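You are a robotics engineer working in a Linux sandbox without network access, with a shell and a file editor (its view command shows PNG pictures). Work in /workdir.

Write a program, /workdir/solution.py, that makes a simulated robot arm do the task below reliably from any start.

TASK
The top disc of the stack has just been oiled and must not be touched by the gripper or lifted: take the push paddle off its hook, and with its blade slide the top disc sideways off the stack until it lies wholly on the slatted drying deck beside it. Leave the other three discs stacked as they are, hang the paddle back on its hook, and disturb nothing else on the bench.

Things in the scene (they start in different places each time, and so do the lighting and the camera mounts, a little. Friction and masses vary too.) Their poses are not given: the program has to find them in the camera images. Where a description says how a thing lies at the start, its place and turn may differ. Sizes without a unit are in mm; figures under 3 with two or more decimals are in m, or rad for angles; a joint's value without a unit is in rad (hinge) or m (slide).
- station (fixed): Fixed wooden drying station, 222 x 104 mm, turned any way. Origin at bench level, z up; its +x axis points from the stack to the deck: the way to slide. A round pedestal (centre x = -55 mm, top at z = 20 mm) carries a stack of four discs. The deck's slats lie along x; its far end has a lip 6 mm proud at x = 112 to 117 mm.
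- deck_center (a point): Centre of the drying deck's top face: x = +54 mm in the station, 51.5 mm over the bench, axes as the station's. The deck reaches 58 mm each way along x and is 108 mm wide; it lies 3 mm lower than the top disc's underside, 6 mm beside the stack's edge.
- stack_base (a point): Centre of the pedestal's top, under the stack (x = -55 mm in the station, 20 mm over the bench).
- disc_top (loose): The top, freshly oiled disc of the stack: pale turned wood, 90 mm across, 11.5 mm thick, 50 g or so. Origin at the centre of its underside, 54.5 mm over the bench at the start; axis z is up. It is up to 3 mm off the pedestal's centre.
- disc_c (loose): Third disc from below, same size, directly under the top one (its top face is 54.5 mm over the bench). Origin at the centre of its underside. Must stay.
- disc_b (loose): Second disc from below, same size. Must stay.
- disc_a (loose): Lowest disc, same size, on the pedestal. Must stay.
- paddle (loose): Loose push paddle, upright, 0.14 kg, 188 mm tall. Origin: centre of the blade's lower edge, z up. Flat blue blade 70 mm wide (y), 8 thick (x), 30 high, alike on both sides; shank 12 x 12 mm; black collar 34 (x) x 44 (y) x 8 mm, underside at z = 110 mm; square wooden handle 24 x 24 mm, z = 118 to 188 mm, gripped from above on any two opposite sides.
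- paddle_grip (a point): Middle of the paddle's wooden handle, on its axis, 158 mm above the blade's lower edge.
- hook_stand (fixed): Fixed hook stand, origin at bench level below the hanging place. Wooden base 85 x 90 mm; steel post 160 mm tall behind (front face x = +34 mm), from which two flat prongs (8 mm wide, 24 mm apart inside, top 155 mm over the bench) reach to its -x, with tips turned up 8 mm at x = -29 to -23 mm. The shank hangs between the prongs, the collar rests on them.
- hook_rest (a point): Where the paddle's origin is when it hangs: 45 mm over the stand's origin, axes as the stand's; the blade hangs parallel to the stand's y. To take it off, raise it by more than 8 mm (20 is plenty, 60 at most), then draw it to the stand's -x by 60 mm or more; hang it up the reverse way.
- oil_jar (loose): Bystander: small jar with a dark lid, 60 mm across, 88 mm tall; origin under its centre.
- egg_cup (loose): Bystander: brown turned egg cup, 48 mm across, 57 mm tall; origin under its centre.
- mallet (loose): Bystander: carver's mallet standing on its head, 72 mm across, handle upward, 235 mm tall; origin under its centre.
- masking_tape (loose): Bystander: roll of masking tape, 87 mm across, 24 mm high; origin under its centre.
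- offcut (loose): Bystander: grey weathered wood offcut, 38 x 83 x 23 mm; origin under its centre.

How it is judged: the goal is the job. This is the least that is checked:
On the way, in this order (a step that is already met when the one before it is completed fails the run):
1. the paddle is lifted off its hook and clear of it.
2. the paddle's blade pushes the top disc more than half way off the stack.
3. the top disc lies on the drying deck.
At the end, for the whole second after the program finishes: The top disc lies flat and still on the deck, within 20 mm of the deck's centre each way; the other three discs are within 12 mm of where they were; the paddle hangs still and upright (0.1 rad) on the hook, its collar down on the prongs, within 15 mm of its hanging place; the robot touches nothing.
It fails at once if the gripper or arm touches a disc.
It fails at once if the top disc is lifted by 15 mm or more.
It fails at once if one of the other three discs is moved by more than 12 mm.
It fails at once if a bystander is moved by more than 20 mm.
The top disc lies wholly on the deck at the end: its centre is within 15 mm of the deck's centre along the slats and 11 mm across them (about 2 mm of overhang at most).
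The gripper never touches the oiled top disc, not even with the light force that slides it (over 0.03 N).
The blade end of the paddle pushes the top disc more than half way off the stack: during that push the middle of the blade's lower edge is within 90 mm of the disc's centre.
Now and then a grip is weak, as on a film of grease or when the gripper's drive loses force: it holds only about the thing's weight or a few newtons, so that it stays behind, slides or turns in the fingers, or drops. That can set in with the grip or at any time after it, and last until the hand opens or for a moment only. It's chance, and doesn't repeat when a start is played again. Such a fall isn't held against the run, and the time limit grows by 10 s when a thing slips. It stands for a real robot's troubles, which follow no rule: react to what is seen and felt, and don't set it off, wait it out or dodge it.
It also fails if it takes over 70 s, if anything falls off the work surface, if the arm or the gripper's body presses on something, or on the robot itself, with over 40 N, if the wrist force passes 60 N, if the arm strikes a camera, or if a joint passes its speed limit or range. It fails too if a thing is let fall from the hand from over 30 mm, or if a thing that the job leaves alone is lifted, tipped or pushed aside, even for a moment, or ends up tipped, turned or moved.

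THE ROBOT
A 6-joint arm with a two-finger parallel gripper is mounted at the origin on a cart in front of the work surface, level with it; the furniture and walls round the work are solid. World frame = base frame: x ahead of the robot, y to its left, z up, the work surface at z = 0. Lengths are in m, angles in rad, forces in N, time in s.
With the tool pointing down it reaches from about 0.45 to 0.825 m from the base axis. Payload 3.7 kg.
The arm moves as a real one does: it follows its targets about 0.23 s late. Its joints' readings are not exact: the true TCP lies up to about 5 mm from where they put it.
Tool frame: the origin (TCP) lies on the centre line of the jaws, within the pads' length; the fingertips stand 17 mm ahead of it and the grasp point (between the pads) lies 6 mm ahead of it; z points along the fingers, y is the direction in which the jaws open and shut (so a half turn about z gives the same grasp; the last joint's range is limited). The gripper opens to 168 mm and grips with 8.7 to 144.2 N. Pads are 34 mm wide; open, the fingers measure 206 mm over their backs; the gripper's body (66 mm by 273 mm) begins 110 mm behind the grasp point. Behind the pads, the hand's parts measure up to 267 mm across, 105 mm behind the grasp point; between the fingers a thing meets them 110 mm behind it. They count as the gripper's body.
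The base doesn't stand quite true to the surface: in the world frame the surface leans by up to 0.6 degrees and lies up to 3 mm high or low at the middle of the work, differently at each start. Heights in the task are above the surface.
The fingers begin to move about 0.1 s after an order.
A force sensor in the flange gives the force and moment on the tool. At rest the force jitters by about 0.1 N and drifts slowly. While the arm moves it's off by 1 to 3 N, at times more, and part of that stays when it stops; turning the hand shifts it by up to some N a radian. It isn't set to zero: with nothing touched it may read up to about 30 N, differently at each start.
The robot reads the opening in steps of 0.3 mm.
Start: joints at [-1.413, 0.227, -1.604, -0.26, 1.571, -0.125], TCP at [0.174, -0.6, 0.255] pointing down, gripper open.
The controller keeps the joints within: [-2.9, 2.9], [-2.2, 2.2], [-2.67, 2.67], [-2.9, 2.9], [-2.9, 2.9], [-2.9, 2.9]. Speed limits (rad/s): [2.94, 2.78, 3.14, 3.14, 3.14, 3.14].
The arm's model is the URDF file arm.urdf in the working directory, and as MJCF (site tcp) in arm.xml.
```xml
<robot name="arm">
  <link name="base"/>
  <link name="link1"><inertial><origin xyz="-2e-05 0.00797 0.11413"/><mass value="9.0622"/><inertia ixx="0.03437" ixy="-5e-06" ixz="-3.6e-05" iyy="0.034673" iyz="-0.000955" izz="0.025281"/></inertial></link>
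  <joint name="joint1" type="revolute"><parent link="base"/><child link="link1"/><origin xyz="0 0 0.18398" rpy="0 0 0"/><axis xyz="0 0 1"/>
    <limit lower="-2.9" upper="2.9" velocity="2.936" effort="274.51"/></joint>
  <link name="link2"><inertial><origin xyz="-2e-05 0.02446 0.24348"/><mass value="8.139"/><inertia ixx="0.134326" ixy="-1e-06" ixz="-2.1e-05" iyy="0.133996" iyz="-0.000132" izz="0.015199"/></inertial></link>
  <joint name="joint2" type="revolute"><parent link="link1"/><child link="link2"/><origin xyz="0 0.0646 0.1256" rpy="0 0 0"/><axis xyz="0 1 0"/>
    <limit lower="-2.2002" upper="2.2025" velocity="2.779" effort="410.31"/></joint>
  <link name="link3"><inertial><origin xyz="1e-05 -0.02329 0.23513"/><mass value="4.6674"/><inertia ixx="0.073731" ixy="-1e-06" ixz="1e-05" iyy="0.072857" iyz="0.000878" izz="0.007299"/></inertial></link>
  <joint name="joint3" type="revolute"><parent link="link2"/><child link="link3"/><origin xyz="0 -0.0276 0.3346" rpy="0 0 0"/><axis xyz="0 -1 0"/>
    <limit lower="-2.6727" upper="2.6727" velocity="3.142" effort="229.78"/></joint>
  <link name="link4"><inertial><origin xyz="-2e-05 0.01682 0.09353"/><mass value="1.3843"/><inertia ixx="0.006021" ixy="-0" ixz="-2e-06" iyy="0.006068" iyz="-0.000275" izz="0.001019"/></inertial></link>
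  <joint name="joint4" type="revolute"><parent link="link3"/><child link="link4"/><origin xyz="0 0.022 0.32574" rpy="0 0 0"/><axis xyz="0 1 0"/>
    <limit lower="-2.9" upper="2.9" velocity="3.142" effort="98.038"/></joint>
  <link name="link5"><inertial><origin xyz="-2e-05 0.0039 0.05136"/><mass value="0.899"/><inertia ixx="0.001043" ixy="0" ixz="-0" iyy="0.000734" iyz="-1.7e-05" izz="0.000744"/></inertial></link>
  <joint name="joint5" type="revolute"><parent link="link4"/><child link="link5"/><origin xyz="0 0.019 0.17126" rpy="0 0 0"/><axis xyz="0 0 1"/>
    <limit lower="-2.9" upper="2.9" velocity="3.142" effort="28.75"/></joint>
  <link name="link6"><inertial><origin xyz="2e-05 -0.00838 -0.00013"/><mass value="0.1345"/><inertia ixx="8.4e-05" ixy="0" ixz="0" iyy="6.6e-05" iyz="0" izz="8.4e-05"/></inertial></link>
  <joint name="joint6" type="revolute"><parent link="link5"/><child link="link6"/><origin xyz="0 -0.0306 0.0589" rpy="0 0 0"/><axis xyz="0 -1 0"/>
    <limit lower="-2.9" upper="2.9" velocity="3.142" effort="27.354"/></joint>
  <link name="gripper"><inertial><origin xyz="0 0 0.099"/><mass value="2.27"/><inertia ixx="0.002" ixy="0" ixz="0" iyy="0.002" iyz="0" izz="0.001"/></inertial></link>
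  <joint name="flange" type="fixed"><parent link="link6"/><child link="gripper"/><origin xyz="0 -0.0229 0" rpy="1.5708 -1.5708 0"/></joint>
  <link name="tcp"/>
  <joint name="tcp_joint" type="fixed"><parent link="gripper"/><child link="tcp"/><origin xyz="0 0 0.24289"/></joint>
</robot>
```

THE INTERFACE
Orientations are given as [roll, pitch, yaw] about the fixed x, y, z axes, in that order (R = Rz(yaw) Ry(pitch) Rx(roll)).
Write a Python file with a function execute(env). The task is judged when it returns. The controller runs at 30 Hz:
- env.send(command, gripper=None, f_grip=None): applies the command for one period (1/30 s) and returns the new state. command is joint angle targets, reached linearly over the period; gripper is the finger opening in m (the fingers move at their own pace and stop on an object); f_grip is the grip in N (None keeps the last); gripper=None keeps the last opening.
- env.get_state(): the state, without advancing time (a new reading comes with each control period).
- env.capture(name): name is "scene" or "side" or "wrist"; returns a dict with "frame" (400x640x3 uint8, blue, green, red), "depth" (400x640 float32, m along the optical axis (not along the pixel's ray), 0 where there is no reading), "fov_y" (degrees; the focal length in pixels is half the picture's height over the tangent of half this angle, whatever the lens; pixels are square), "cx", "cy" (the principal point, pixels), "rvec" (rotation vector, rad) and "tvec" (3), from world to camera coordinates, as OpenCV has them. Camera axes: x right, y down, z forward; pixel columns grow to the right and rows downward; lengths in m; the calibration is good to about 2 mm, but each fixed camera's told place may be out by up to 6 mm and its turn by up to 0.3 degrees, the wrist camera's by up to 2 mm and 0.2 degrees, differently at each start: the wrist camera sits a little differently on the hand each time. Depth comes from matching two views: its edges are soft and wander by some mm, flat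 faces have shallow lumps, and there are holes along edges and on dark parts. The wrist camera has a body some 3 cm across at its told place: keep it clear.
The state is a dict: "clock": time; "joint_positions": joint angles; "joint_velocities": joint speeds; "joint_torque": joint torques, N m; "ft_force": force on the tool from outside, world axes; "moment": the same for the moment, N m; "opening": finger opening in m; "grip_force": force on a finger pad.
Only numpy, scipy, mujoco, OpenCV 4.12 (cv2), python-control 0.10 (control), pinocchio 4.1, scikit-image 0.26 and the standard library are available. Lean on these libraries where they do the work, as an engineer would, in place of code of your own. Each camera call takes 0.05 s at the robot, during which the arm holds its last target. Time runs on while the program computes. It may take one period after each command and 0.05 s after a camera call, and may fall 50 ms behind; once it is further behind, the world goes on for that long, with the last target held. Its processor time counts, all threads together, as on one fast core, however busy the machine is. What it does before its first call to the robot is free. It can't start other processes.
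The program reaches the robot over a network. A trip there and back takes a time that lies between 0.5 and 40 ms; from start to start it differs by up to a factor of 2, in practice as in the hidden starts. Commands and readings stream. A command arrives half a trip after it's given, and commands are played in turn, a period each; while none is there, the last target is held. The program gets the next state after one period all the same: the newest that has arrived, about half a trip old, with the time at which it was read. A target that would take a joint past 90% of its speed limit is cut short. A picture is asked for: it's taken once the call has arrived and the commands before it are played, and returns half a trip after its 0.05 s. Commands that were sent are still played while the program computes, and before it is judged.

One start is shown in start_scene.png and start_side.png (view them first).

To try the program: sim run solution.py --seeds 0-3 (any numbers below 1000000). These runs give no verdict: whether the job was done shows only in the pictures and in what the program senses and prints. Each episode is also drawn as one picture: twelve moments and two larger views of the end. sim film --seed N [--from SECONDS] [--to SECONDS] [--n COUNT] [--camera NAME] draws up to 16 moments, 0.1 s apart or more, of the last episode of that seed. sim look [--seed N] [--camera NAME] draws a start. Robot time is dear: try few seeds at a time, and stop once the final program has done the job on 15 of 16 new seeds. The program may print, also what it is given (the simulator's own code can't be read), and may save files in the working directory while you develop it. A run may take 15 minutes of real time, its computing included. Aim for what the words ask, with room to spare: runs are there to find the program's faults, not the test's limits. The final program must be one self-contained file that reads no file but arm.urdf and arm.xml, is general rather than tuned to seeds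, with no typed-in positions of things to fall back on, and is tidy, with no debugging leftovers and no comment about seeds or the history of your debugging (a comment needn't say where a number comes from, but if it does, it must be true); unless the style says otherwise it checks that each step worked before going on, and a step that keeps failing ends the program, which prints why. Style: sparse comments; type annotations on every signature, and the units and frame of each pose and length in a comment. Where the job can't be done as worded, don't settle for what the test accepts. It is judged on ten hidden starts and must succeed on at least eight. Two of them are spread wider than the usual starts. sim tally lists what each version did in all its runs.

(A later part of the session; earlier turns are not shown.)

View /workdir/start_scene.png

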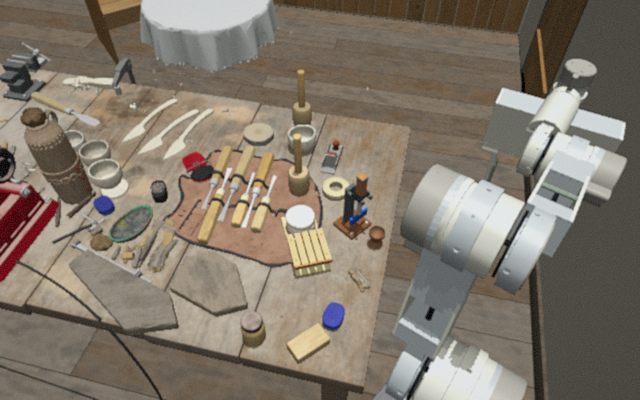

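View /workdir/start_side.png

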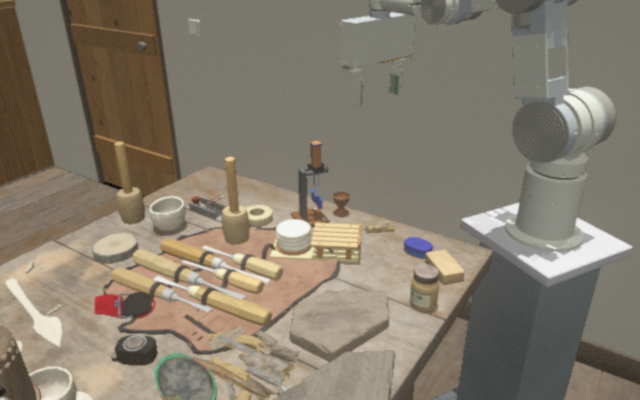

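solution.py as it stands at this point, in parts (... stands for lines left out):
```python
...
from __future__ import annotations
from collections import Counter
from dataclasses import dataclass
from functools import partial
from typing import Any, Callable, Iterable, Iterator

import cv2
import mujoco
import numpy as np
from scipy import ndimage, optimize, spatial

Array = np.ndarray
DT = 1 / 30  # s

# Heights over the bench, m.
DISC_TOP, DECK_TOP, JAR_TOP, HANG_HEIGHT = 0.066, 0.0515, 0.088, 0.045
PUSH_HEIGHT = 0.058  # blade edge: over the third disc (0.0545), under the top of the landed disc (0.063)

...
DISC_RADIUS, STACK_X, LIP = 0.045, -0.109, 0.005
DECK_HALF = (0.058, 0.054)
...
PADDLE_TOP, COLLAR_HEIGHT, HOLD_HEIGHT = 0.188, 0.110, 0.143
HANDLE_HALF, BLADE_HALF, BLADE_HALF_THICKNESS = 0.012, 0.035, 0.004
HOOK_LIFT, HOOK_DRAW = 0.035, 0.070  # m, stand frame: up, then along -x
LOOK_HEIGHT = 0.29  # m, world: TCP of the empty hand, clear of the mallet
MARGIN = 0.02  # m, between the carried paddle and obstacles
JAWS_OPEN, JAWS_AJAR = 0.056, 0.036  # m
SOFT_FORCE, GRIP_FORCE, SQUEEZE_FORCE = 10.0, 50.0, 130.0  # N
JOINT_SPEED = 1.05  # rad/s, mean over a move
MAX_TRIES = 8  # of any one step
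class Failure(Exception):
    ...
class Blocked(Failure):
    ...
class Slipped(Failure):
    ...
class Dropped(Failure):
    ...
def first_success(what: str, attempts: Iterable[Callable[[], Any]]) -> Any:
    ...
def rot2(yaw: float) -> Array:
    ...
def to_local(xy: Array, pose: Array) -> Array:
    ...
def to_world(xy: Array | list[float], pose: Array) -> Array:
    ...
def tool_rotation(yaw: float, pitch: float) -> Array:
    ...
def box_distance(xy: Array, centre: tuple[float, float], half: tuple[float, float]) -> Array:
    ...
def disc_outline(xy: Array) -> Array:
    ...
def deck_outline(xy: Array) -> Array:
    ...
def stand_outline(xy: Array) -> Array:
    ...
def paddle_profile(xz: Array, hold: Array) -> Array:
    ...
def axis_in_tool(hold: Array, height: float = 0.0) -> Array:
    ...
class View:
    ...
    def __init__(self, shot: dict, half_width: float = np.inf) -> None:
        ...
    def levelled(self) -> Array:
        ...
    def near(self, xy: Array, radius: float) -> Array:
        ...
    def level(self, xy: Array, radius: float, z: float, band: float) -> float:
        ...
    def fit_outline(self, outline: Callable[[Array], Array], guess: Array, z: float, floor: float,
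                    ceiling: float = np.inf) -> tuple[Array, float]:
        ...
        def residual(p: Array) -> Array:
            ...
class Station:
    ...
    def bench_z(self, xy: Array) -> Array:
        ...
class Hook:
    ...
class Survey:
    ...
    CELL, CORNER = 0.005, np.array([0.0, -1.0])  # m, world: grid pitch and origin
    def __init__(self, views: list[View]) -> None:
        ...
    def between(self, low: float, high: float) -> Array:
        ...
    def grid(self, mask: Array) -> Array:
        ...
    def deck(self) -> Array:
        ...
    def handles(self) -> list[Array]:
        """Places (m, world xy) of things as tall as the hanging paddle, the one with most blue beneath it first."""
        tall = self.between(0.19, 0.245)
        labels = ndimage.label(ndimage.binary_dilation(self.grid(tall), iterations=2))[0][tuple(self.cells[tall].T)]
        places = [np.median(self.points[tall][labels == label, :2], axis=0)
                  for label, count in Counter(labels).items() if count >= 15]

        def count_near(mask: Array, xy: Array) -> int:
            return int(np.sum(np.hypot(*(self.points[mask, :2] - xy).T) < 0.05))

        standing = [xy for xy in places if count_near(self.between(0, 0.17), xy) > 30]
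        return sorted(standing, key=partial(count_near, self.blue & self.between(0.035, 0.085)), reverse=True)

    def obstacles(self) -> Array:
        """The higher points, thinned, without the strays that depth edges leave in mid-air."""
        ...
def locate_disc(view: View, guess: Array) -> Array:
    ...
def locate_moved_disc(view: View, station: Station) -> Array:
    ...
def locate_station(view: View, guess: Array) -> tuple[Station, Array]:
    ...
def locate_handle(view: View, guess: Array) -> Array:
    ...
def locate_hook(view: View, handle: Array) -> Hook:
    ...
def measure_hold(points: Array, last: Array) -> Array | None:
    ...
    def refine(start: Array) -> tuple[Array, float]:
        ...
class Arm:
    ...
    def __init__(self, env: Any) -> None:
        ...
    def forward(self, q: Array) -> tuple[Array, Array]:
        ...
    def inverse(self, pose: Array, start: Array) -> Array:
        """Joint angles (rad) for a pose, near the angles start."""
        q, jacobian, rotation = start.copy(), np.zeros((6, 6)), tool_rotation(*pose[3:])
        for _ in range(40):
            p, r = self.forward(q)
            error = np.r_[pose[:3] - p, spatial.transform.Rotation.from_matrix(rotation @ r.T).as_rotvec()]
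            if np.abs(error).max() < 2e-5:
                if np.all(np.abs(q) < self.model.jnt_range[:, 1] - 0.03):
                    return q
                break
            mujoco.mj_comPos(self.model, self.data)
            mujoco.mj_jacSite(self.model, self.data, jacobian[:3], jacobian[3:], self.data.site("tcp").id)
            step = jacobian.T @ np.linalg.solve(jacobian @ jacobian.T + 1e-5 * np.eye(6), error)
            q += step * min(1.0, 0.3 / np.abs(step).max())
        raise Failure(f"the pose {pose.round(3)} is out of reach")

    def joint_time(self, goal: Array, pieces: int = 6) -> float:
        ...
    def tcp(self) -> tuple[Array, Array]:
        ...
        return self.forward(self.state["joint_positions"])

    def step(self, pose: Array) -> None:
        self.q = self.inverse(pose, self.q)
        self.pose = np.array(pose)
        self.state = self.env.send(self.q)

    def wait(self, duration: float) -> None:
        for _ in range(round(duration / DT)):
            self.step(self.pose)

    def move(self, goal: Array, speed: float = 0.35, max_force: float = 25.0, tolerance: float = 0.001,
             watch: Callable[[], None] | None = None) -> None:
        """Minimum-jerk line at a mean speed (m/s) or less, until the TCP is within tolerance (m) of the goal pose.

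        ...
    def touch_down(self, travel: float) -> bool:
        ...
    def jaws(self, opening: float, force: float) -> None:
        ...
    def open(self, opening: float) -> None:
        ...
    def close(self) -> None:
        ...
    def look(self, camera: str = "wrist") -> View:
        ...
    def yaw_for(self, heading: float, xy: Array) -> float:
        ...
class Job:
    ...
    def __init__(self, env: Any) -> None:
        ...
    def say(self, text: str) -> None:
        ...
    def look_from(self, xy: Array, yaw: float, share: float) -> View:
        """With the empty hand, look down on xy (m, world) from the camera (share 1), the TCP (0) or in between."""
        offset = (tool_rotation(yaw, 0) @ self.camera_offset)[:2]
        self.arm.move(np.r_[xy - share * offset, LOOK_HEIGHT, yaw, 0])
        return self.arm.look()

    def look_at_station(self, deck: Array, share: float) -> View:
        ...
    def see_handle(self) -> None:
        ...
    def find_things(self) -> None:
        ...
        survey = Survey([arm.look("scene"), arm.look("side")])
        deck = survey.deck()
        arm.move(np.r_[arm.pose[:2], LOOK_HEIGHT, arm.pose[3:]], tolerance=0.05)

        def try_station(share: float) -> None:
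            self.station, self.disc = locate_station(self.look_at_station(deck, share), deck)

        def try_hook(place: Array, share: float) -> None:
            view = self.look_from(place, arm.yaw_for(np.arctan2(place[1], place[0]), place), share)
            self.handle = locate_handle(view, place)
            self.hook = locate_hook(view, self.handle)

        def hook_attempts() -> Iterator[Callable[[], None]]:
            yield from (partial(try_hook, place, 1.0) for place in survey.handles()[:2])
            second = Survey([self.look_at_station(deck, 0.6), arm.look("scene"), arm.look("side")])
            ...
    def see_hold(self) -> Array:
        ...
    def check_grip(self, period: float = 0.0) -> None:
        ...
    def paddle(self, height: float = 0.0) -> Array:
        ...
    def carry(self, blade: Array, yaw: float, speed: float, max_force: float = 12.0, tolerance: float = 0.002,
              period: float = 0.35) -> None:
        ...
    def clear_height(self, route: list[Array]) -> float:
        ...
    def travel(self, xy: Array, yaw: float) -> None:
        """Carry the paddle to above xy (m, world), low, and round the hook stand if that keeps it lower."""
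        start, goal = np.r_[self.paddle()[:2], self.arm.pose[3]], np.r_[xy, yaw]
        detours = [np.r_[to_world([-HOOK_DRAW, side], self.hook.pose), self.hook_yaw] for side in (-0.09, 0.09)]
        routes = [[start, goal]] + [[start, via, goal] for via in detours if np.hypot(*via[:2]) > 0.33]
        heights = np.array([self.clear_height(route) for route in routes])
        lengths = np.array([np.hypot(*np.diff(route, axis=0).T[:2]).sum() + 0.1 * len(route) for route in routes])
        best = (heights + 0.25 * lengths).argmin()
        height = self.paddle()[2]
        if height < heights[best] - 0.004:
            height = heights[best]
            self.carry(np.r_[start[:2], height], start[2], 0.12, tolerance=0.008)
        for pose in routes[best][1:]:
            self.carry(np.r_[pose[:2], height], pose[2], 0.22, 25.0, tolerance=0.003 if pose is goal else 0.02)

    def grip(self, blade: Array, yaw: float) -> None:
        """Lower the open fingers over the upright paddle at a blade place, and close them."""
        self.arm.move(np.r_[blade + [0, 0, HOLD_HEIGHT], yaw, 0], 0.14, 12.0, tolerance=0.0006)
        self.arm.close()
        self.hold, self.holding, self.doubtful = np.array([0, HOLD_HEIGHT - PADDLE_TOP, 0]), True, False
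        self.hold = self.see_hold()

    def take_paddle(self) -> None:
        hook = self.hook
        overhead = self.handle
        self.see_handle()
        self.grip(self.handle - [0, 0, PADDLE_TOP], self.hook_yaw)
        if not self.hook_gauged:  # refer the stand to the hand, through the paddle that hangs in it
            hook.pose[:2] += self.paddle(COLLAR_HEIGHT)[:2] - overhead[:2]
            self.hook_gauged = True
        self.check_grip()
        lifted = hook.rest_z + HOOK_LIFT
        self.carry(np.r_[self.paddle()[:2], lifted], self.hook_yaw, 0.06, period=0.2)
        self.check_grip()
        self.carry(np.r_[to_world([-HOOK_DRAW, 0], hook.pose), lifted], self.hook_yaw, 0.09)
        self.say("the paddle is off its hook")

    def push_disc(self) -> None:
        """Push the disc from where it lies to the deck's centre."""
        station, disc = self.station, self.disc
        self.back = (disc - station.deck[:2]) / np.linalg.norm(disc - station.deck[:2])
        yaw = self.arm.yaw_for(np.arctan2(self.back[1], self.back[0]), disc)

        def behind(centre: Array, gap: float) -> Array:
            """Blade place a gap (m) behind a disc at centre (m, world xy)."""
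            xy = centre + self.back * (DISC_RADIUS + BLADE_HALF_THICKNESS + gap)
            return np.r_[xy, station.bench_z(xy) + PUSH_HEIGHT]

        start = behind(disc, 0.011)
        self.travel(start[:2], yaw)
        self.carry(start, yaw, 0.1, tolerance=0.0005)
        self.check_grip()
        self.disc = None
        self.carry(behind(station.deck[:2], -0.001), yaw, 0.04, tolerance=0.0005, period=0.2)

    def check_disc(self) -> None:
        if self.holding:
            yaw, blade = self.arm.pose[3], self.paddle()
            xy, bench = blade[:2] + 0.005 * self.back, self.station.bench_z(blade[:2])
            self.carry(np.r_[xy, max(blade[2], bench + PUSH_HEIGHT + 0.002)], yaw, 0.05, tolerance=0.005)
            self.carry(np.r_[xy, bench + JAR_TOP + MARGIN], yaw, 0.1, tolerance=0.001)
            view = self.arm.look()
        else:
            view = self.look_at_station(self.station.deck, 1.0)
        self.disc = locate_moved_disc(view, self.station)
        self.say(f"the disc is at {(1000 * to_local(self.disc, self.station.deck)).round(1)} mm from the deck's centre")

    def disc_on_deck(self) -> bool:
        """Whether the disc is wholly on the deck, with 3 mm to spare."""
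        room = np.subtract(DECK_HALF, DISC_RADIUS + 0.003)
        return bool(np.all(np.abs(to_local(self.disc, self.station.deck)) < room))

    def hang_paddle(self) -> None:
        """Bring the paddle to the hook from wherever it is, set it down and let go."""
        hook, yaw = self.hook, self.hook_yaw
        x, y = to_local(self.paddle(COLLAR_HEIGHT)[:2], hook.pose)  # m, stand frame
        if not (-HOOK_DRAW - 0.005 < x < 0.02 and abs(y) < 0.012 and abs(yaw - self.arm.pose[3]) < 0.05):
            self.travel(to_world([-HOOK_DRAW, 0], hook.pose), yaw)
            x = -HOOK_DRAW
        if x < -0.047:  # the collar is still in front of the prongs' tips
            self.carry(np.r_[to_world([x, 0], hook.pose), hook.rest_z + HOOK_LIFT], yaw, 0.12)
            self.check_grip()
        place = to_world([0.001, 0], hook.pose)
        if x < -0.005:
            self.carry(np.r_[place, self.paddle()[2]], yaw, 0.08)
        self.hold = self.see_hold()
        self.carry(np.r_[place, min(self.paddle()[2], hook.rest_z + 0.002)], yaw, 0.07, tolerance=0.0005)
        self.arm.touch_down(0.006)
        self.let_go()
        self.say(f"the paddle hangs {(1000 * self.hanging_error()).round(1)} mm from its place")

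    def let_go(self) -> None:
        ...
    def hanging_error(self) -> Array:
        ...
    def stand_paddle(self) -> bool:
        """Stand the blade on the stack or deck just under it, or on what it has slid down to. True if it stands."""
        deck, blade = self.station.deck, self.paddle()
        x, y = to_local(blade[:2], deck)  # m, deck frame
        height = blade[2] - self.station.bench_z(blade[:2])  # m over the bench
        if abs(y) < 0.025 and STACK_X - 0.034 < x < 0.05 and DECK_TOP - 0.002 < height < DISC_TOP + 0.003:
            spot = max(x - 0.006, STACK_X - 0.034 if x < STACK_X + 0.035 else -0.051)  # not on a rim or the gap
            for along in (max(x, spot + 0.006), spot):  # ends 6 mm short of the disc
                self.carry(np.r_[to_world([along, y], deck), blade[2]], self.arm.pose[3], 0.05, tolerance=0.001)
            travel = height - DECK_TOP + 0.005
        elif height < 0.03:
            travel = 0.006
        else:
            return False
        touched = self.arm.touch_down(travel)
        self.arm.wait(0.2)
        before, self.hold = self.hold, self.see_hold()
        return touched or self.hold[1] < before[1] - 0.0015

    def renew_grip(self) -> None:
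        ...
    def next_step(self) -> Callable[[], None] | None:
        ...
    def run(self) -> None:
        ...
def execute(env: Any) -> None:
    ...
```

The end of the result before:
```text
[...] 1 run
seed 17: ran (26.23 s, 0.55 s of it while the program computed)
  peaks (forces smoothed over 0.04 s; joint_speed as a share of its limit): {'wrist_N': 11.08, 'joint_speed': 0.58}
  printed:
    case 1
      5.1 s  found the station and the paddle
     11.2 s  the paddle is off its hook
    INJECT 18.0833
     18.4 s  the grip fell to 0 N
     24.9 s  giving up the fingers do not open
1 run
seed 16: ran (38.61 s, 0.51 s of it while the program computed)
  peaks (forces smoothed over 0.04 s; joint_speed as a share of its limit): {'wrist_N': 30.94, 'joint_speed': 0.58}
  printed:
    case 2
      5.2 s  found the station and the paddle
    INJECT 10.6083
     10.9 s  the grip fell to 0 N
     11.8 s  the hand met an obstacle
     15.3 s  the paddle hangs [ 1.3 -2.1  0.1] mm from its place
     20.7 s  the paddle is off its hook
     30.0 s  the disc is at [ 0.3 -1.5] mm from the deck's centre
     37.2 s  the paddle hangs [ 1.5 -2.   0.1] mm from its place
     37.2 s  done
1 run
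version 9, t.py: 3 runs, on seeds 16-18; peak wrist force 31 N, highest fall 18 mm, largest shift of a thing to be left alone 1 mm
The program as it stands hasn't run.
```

```bash
cd /workdir; sed -i 's/gripper>.04/gripper>.03/' inj.py; python - <<'E'
s=open('solution.py').read()
a="self.carry(np.r_[place, self.paddle()[2]], yaw, 0.08)"
assert a in s
s=s.replace(a,"self.carry(np.r_[place, self.paddle()[2]], yaw, 0.04 if self.doubtful else 0.08)")
open('solution.py','w').write(s)
E
rm -f d/lock*; cat solution.py inj.py > t.py; for s in 18 17; do sim run t.py --seeds $s-$s | grep -v drawn; done; sim tally | tail -2
```

```text
seed 18: ran (41.24 s, 0.5 s of it while the program computed)
  peaks (forces smoothed over 0.04 s; joint_speed as a share of its limit): {'wrist_N': 10.22, 'joint_speed': 0.58}
  printed:
    case 0
      5.4 s  found the station and the paddle
     11.6 s  the paddle is off its hook
    INJECT 19.1667
     19.5 s  the grip fell to 1 N
     22.7 s  gripped anew where the paddle stood
     24.4 s  the disc is at [-68.    1.1] mm from the deck's centre
     30.6 s  the disc is at [1.  0.1] mm from the deck's centre
     39.9 s  the paddle hangs [ 1.3 -1.6 -0. ] mm from its place
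     39.9 s  done
1 run
seed 17: ran (41.01 s, 0.43 s of it while the program computed)
  peaks (forces smoothed over 0.04 s; joint_speed as a share of its limit): {'wrist_N': 11.06, 'joint_speed': 0.58}
  printed:
    case 1
      4.9 s  found the station and the paddle
     11.0 s  the paddle is off its hook
    INJECT 17.8917
     18.2 s  the grip fell to 0 N
     25.1 s  gripped anew where the paddle stood
     26.9 s  the disc is at [-25.6  -0.4] mm from the deck's centre
     31.7 s  the disc is at [1.4 0.3] mm from the deck's centre
     39.6 s  the paddle hangs [ 1.9 -1.9  0.2] mm from its place
     39.6 s  done
1 run
version 10, t.py: 2 runs, on seeds 17-18; peak wrist force 11 N, highest fall 0 mm, largest shift of a thing to be left alone 1 mm
The program as it stands hasn't run.
```

```bash
cd /workdir; sim film --seed 17 --from 18 --to 25.5 --n 16 --camera wrist; python -c "
import cv2,numpy as np
im=cv2.imread('pics/part_4_17.png');print(im.shape)
T=[cv2.resize(im[r*225+50:r*225+170,c*300+80:c*300+220],None,fx=2.6,fy=2.6,interpolation=cv2.INTER_CUBIC) for r in range(4) for c in range(4)]
cv2.imwrite('m.png',np.vstack([np.hstack(T[i:i+4]) for i in (0,4,8,12)]))"
```

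View /workdir/m.png

```text
picture: /workdir/pics/part_4_17.png
(900, 1200, 3)
```

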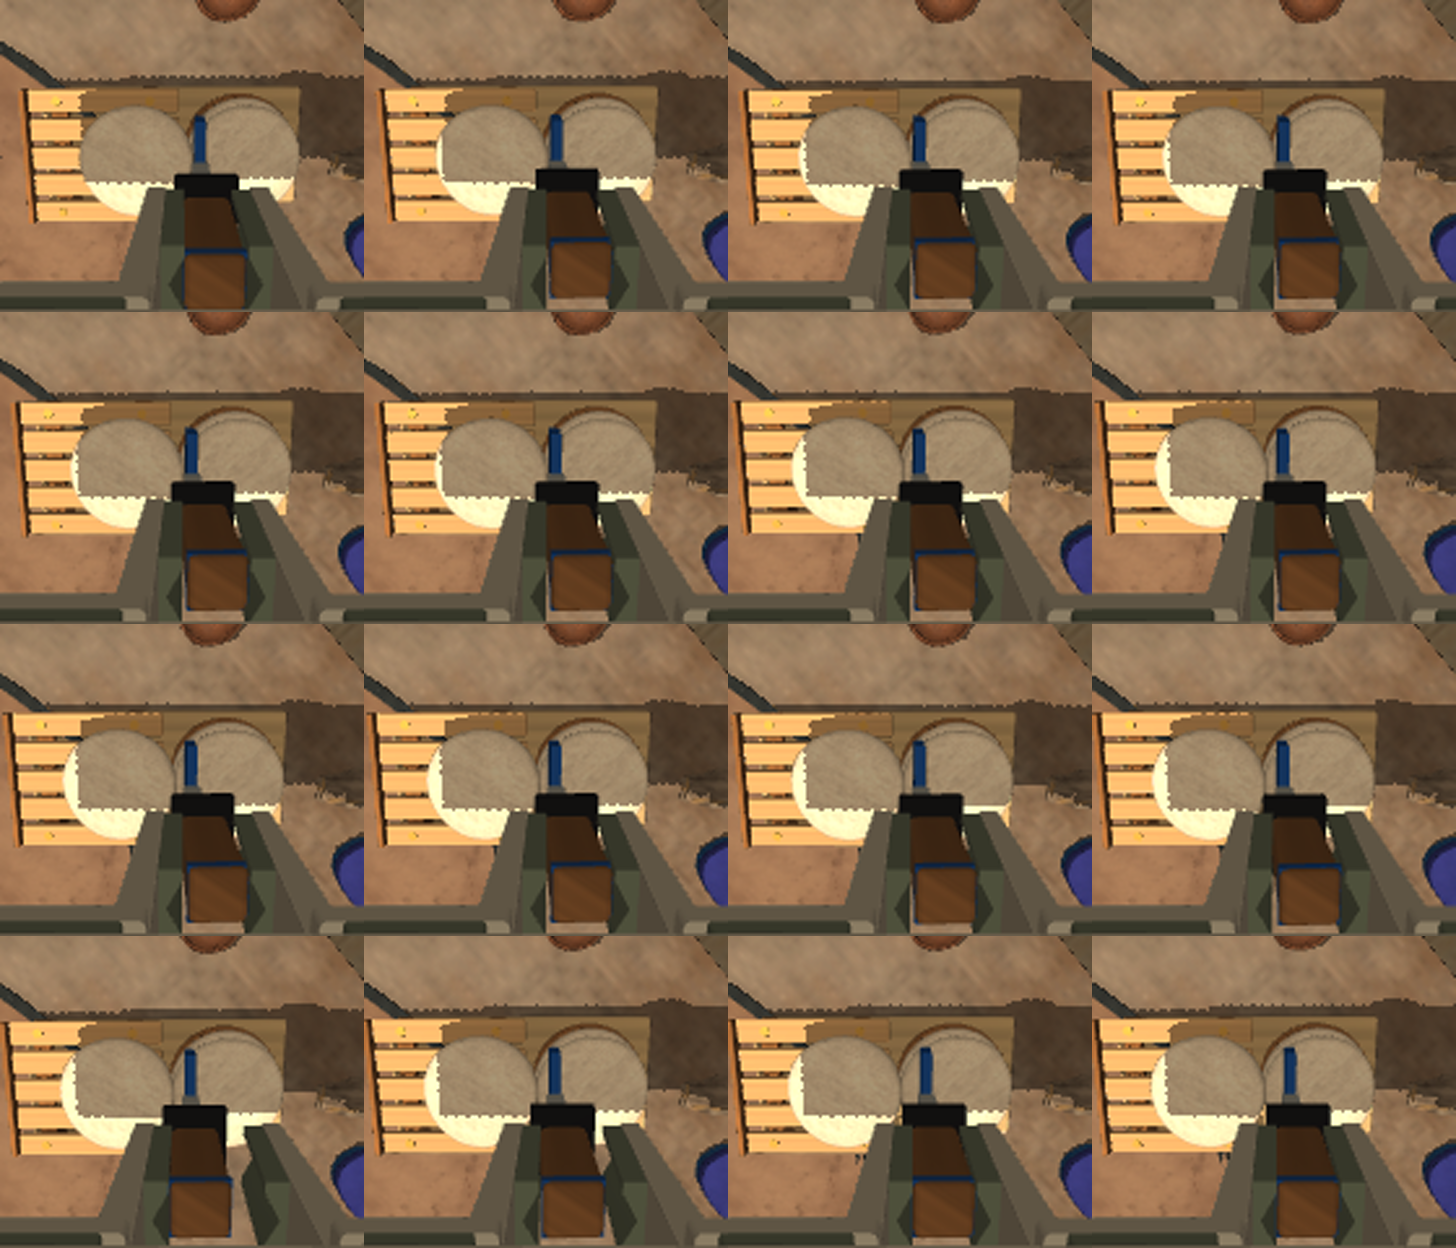

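```bash
cd /workdir; cat > t7.py <<'E'
from solution import *
import pickle,glob
np.set_printoptions(precision=1,suppress=True,linewidth=160)
ims=[]
for f in sorted(glob.glob('d/r*')):
    L,C,N=pickle.load(open(f,'rb'));s=Survey([View(C[1]),View(C[2])]);v=View(C[3]);st,disc=locate_station(v,s.deck())
    P=np.vstack([s.obstacles()]);l=to_local(P[:,:2],st.deck)
    o=box_distance(l,(-.054,0),(.111,.054))
    hi=P[:,2]>.18
    print(f,'finger gap',box_distance(l[hi],(-.167,0),(.031,.017)).min()*1e3,'station gap',o[o>.004].min()*1e3)
    if '26420' in f:
        im=np.zeros((700,900,3),np.uint8)
        for Q in (v.points[v.points[:,2]<.26],):
            Q=Q[np.argsort(Q[:,2])];l=to_local(Q[:,:2],st.deck);col=cv2.applyColorMap(np.clip(Q[:,2]/.25*255,0,255).astype(np.uint8),cv2.COLORMAP_TURBO)[:,0]
            for a,c in zip(l,col): cv2.circle(im,(int(650+a[0]*2000),int(350-a[1]*2000)),1,c.tolist(),-1)
        for a in to_local(P[hi,:2],st.deck): cv2.circle(im,(int(650+a[0]*2000),int(350-a[1]*2000)),1,(255,255,255),-1)
        cv2.rectangle(im,(650-396,316),(650-272,384),(255,255,255));cv2.rectangle(im,(650-342,280),(650-326,420),(255,0,255))
        cv2.imwrite('m.png',im)
E
python t7.py
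```

View /workdir/m.png

```text
d/r1833_23382.pkl finger gap 65.526659703926 station gap 92.27997302066802
d/r1834_24837.pkl finger gap 89.79391409106447 station gap 94.60998228322269
d/r1835_24692.pkl finger gap 115.21478920946223 station gap 58.20499924920304
d/r1836_23431.pkl finger gap 133.09783210793398 station gap 63.523951702552985
d/r1871_23486.pkl finger gap 291.174226573229 station gap 31.9055199855543
d/r1879_26420.pkl finger gap 24.518044369282524 station gap 33.76912684963056
```

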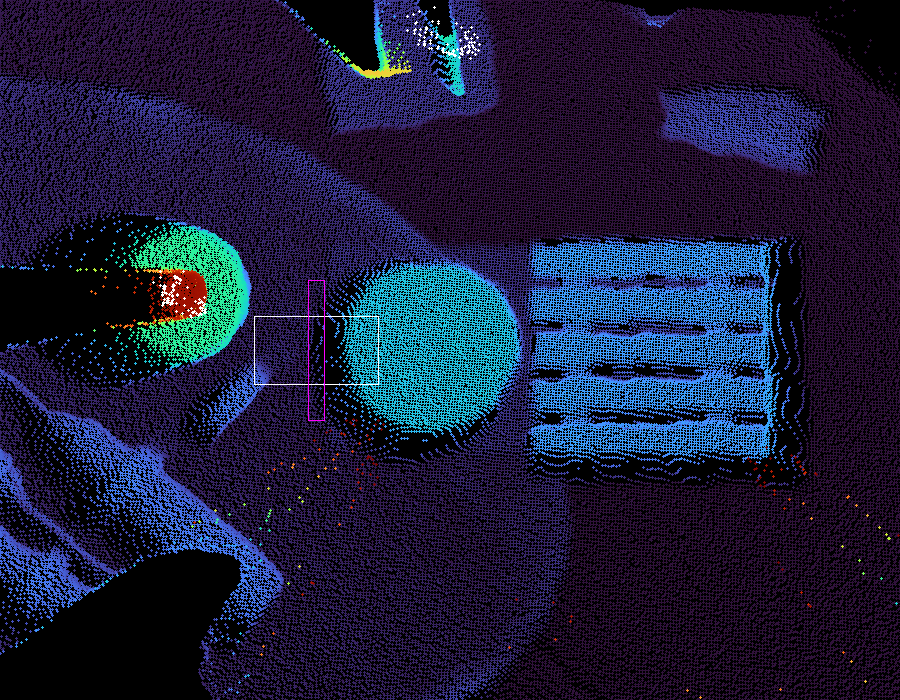

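```bash
cd /workdir; python - <<'E'
s=open('solution.py').read()
def rep(a,b):
    global s
    assert s.count(a)==1,a
    s=s.replace(a,b)
rep("self.arm.pose[3], 0.05, tolerance=0.001)","self.arm.pose[3], 0.05)")
rep("behind(disc, 0.011)","behind(disc, 0.010)")
rep('''        self.disc = locate_moved_disc(view, self.station)
''','''        try:
            self.disc = locate_moved_disc(view, self.station)
        except Failure:
            if not self.holding:
                raise
            self.hang_paddle()  # the empty hand gets a better view
            return
''')
rep('''    def check_disc(self) -> None:
''','''    def check_disc(self) -> None:
        """Get the blade clear of the disc and see where the disc lies."""
''')
rep('''    def take_paddle(self) -> None:
''','''    def take_paddle(self) -> None:
        """Grip the handle, lift the paddle and draw it off the hook."""
''')
rep('''    def wait(self, duration: float) -> None:
''','''    def wait(self, duration: float) -> None:
        """Hold still for a duration (s)."""
''')
rep('''        """Lower the open fingers over the upright paddle at a blade place, and close them."""''','''        """Lower the open fingers, at yaw (rad, world), over the upright paddle at a blade place, and close them."""''')
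rep('''        """With the empty hand, look down on xy (m, world) from the camera (share 1), the TCP (0) or in between."""''','''        """Look down on xy from the camera (share 1), the TCP (0) or in between, tool at yaw (m, rad; world)."""''')
rep('''        """Carry the paddle to above xy (m, world), low, and round the hook stand if that keeps it lower."""''','''        """Carry the paddle to above xy, tool at yaw (m, rad; world); round the hook stand if that keeps it lower."""''')
rep('''        def try_hook(place: Array, share: float) -> None:
''','''        def try_hook(place: Array, share: float) -> None:
            """Look for the hanging paddle at a place (m, world xy)."""
''')
rep('''        def count_near(mask: Array, xy: Array) -> int:
''','''        def count_near(mask: Array, xy: Array) -> int:
            """How many of the masked points are within 0.05 m of xy (m, world)."""
''')
rep("from scipy import ndimage, optimize, spatial\n","from scipy import ndimage, optimize, spatial\nfrom scipy.spatial.transform import Rotation\n")
rep("spatial.transform.Rotation.from","Rotation.from")
open('solution.py','w').write(s)
E
awk 'length>121' solution.py; sim run solution.py --seeds 100-107 | grep -v -e drawn -e printed; sim tally | tail -1
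```

```text
seed 100: ran (29.53 s, 0.35 s of it while the program computed)
  peaks (forces smoothed over 0.04 s; joint_speed as a share of its limit): {'wrist_N': 4.66, 'joint_speed': 0.57}
      4.8 s  found the station and the paddle
     10.8 s  the paddle is off its hook
     20.8 s  the disc is at [-0.2 -0.5] mm from the deck's centre
     28.2 s  the paddle hangs [ 2.4 -2.1  0.1] mm from its place
     28.2 s  done
seed 101: ran (30.64 s, 0.46 s of it while the program computed)
  peaks (forces smoothed over 0.04 s; joint_speed as a share of its limit): {'wrist_N': 5.23, 'joint_speed': 0.56}
      5.0 s  found the station and the paddle
     11.2 s  the paddle is off its hook
     21.5 s  the disc is at [-1.7 -0.8] mm from the deck's centre
     29.3 s  the paddle hangs [0.9 1.9 0.3] mm from its place
     29.3 s  done
seed 102: ran (29.44 s, 0.27 s of it while the program computed)
  peaks (forces smoothed over 0.04 s; joint_speed as a share of its limit): {'wrist_N': 4.38, 'joint_speed': 0.6}
      4.9 s  found the station and the paddle
     11.0 s  the paddle is off its hook
     20.4 s  the disc is at [0.5 0.8] mm from the deck's centre
     28.1 s  the paddle hangs [ 2.1 -1.5  0.1] mm from its place
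     28.1 s  done
seed 103: ran (42.28 s, 0.37 s of it while the program computed)
  peaks (forces smoothed over 0.04 s; joint_speed as a share of its limit): {'wrist_N': 8.79, 'joint_speed': 0.52}
      4.7 s  found the station and the paddle
      8.4 s  the grip fell to 14 N
     11.5 s  the paddle hangs [ 0.4 -2.3  0.1] mm from its place
     14.3 s  the grip fell to 25 N
     17.4 s  the paddle hangs [ 0.4 -1.9  0.1] mm from its place
     22.6 s  the paddle is off its hook
     33.1 s  the disc is at [-0.5 -0.3] mm from the deck's centre
     40.9 s  the paddle hangs [ 1.  -2.3  0.2] mm from its place
     40.9 s  done
seed 104: ran (32.92 s, 0.5 s of it while the program computed)
  peaks (forces smoothed over 0.04 s; joint_speed as a share of its limit): {'wrist_N': 7.84, 'joint_speed': 0.59}
      5.4 s  found the station and the paddle
     11.5 s  the paddle is off its hook
     22.4 s  the disc is at [-0.3  0.7] mm from the deck's centre
     31.6 s  the paddle hangs [ 2.5 -1.6  0. ] mm from its place
     31.6 s  done
seed 105: ran (28.56 s, 0.41 s of it while the program computed)
  peaks (forces smoothed over 0.04 s; joint_speed as a share of its limit): {'wrist_N': 5.39, 'joint_speed': 0.54}
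      4.9 s  found the station and the paddle
     11.0 s  the paddle is off its hook
     20.0 s  the disc is at [-1.2 -0.6] mm from the deck's centre
     27.2 s  the paddle hangs [ 0.4 -1.9  0. ] mm from its place
     27.2 s  done
seed 106: ran (41.37 s, 0.45 s of it while the program computed)
  peaks (forces smoothed over 0.04 s; joint_speed as a share of its limit): {'wrist_N': 7.19, 'joint_speed': 0.51}
      4.7 s  found the station and the paddle
      8.5 s  the grip fell to 11 N
     11.7 s  the paddle hangs [ 1.4 -2.5 -0.1] mm from its place
     14.8 s  the grip fell to 24 N
     17.9 s  the paddle hangs [ 1.3 -1.9 -0. ] mm from its place
     23.1 s  the paddle is off its hook
     32.8 s  the disc is at [ 1.9 -1.1] mm from the deck's centre
     40.0 s  the paddle hangs [ 2.  -1.8  0. ] mm from its place
     40.0 s  done
seed 107: ran (31.63 s, 0.52 s of it while the program computed)
  peaks (forces smoothed over 0.04 s; joint_speed as a share of its limit): {'wrist_N': 7.16, 'joint_speed': 0.61}
      5.5 s  found the station and the paddle
     11.6 s  the paddle is off its hook
     22.2 s  the disc is at [-0.5 -0.3] mm from the deck's centre
     30.3 s  the paddle hangs [ 2.  -1.2  0. ] mm from its place
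     30.3 s  done
8 run
version 11, solution.py as it stands: 8 runs, on seeds 100-107; peak wrist force 9 N, highest fall 0 mm, largest shift of a thing to be left alone 0 mm
```

```bash
cd /workdir; cat solution.py > t.py; cat >> t.py <<'E'

class Tr:
    def __init__(s,e): s.e=e;s.L=[]
    def get_state(s): return s.e.get_state()
    def capture(s,n): return s.e.capture(n)
    def send(s,q,**k): r=s.e.send(q,**k);s.L.append((k.get('f_grip'),round(r['opening']*1e3,1),round(float(r['grip_force']),1)));return r
def execute(env):
    e=Tr(env);j=Job(e);j.find_things();j.see_handle();j.grip(j.handle-[0,0,PADDLE_TOP],j.hook_yaw);print(e.L[-22:]);j.arm.wait(.5);print(e.L[-15:])
E
for s in 103 106; do sim run t.py --seeds $s-$s | grep -v -e drawn; done
```

```text
seed 103: ran (10.39 s, 0.5 s of it while the program computed)
  peaks (forces smoothed over 0.04 s; joint_speed as a share of its limit): {'wrist_N': 4.34, 'joint_speed': 0.52}
  printed:
      4.8 s  found the station and the paddle
    [(10.0, 34.1, 0.0), (10.0, 32.9, 0.0), (10.0, 31.6, 0.0), (10.0, 30.3, 0.0), (10.0, 29.1, 0.0), (10.0, 28.1, 0.0), (10.0, 26.9, 0.0), (10.0, 25.6, 0.2), (10.0, 24.6, 0.1), (10.0, 24.0, 10.0), (10.0, 24.0, 10.0), (50.0, 23.7, 50.0), (None, 23.7, 50.0), (None, 23.7, 50.0), (None, 23.7, 50.0), (None, 23.7, 50.0), (None, 23.7, 50.0), (None, 23.7, 50.0), (None, 23.7, 50.0), (None, 23.7, 50.0), (None, 23.7, 50.0), (None, 23.7, 50.0)]
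    [(None, 23.7, 50.0), (None, 23.7, 50.0), (None, 23.7, 50.0), (None, 23.7, 50.0), (None, 23.7, 50.0), (None, 23.7, 50.0), (None, 23.7, 50.0), (None, 23.7, 50.0), (None, 23.7, 50.0), (None, 23.7, 50.0), (None, 23.7, 50.0), (None, 23.7, 50.0), (None, 23.7, 50.0), (None, 23.7, 50.0), (None, 23.7, 50.0)]
1 run
seed 106: ran (10.4 s, 0.48 s of it while the program computed)
  peaks (forces smoothed over 0.04 s; joint_speed as a share of its limit): {'wrist_N': 3.94, 'joint_speed': 0.47}
  printed:
      4.8 s  found the station and the paddle
    [(10.0, 34.1, 0.0), (10.0, 32.9, 0.0), (10.0, 31.6, 0.0), (10.0, 30.3, 0.0), (10.0, 29.1, 0.0), (10.0, 28.1, 0.0), (10.0, 26.9, 0.0), (10.0, 25.6, 0.0), (10.0, 24.6, 0.0), (10.0, 24.0, 10.0), (10.0, 24.0, 10.0), (50.0, 23.7, 50.0), (None, 23.7, 50.0), (None, 23.7, 50.0), (None, 23.7, 50.0), (None, 24.0, 21.1), (None, 24.0, 7.0), (None, 24.0, 4.4), (None, 24.0, 4.0), (None, 24.0, 3.9), (None, 24.0, 3.9), (None, 24.0, 3.8)]
    [(None, 24.0, 3.8), (None, 24.0, 3.8), (None, 24.0, 3.8), (None, 24.0, 3.8), (None, 24.0, 3.8), (None, 24.0, 3.8), (None, 24.0, 3.8), (None, 24.0, 3.8), (None, 24.0, 3.8), (None, 24.0, 3.8), (None, 24.0, 3.8), (None, 24.0, 3.8), (None, 24.0, 3.8), (None, 24.0, 3.8), (None, 24.0, 3.8)]
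1 run
```

```bash
cd /workdir; sim run solution.py --seeds 108-115 | grep -v -e drawn -e printed; sim tally | tail -3; python -c "
import cv2,numpy as np,glob,os
T=[]
for s in range(100,116):
    F=sorted(glob.glob(f'pics/film_*_{s}.png'),key=os.path.getmtime);im=cv2.imread(F[0])[675:,600:][130:400,100:500].copy();cv2.putText(im,str(s),(5,20),0,.7,(0,255,255),2);T.append(im)
cv2.imwrite('m.png',np.vstack([np.hstack(T[i:i+4]) for i in (0,4,8,12)]))"
```

View /workdir/m.png

```text
seed 108: ran (30.95 s, 0.53 s of it while the program computed)
  peaks (forces smoothed over 0.04 s; joint_speed as a share of its limit): {'wrist_N': 5.89, 'joint_speed': 0.58}
      4.7 s  found the station and the paddle
     11.3 s  the paddle is off its hook
     21.4 s  the disc is at [ 2.2 -0.5] mm from the deck's centre
     29.6 s  the paddle hangs [ 1.2 -2.5  0.1] mm from its place
     29.6 s  done
seed 109: ran (30.93 s, 0.44 s of it while the program computed)
  peaks (forces smoothed over 0.04 s; joint_speed as a share of its limit): {'wrist_N': 5.76, 'joint_speed': 0.59}
      5.0 s  found the station and the paddle
     11.6 s  the paddle is off its hook
     21.7 s  the disc is at [-1.6 -1.1] mm from the deck's centre
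     29.6 s  the paddle hangs [-0.5 -2.2 -0.2] mm from its place
     29.6 s  done
seed 110: ran (30.25 s, 0.49 s of it while the program computed)
  peaks (forces smoothed over 0.04 s; joint_speed as a share of its limit): {'wrist_N': 5.77, 'joint_speed': 0.57}
      5.0 s  found the station and the paddle
     11.6 s  the paddle is off its hook
     21.1 s  the disc is at [ 1.4 -0.9] mm from the deck's centre
     28.9 s  the paddle hangs [ 0.7 -2.9 -0.3] mm from its place
     28.9 s  done
seed 111: ran (38.32 s, 0.5 s of it while the program computed)
  peaks (forces smoothed over 0.04 s; joint_speed as a share of its limit): {'wrist_N': 7.67, 'joint_speed': 0.6}
      5.5 s  found the station and the paddle
      9.2 s  the grip fell to 11 N
     12.2 s  the paddle hangs [ 1.1 -1.3  0. ] mm from its place
     17.3 s  the paddle is off its hook
     28.3 s  the disc is at [-0.3  0.4] mm from the deck's centre
     37.0 s  the paddle hangs [ 2.1 -1.8  0.1] mm from its place
     37.0 s  done
seed 112: ran (29.71 s, 0.58 s of it while the program computed)
  peaks (forces smoothed over 0.04 s; joint_speed as a share of its limit): {'wrist_N': 7.05, 'joint_speed': 0.55}
      5.1 s  found the station and the paddle
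     11.3 s  the paddle is off its hook
     21.1 s  the disc is at [0.1 0.1] mm from the deck's centre
     28.4 s  the paddle hangs [ 0.3 -2.  -0. ] mm from its place
     28.4 s  done
seed 113: ran (30.41 s, 0.43 s of it while the program computed)
  peaks (forces smoothed over 0.04 s; joint_speed as a share of its limit): {'wrist_N': 8.65, 'joint_speed': 0.56}
      5.4 s  found the station and the paddle
     11.5 s  the paddle is off its hook
     21.5 s  the disc is at [-0.4 -0.6] mm from the deck's centre
     29.1 s  the paddle hangs [ 1.5 -2.5 -0.1] mm from its place
     29.1 s  done
seed 114: ran (31.79 s, 0.53 s of it while the program computed)
  peaks (forces smoothed over 0.04 s; joint_speed as a share of its limit): {'wrist_N': 4.05, 'joint_speed': 0.61}
      5.6 s  found the station and the paddle
     11.8 s  the paddle is off its hook
     22.4 s  the disc is at [-1.5 -1.2] mm from the deck's centre
     30.4 s  the paddle hangs [ 0.7 -1.4 -0.1] mm from its place
     30.4 s  done
seed 115: ran (29.35 s, 0.5 s of it while the program computed)
  peaks (forces smoothed over 0.04 s; joint_speed as a share of its limit): {'wrist_N': 5.03, 'joint_speed': 0.59}
      4.8 s  found the station and the paddle
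     11.0 s  the paddle is off its hook
     20.7 s  the disc is at [-0.8 -0.8] mm from the deck's centre
     28.0 s  the paddle hangs [ 1.9 -1.8 -0.1] mm from its place
     28.0 s  done
8 run
version 10, t.py: 2 runs, on seeds 17-18; peak wrist force 11 N, highest fall 0 mm, largest shift of a thing to be left alone 1 mm
version 11, solution.py as it stands: 16 runs, on seeds 100-115; peak wrist force 9 N, highest fall 0 mm, largest shift of a thing to be left alone 0 mm
version 12, t.py: 2 runs, on seeds 103,106; peak wrist force 4 N, highest fall 0 mm, largest shift of a thing to be left alone 0 mm
```

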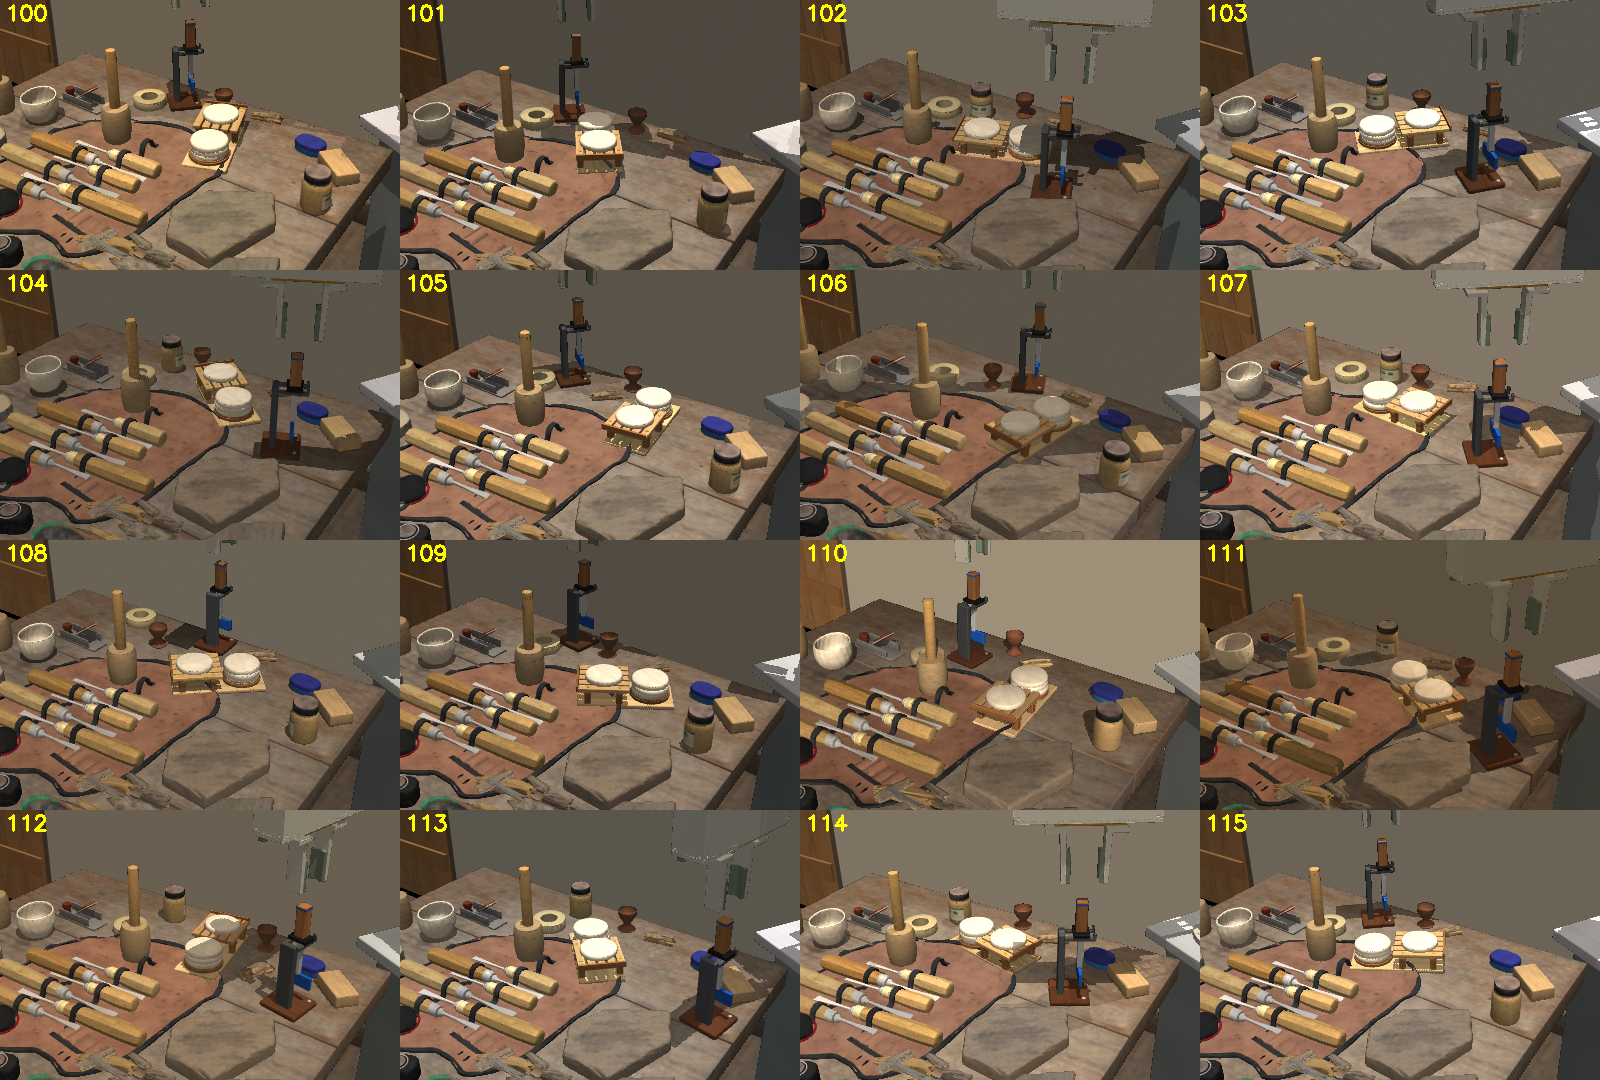

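```bash
cd /workdir; rm -rf d __pycache__ t.py t[0-9].py u.py base.py cap.py core.py ex1.py inj.py logw.py m.png m2.png; grep -niE "seed|dbg|debug|pickle" solution.py; ls; sim tally | grep "as it stands"
```

```text
arm.urdf
arm.xml
pics
solution.py
start_scene.png
start_side.png
version 11, solution.py as it stands: 16 runs, on seeds 100-115; peak wrist force 9 N, highest fall 0 mm, largest shift of a thing to be left alone 0 mm
```

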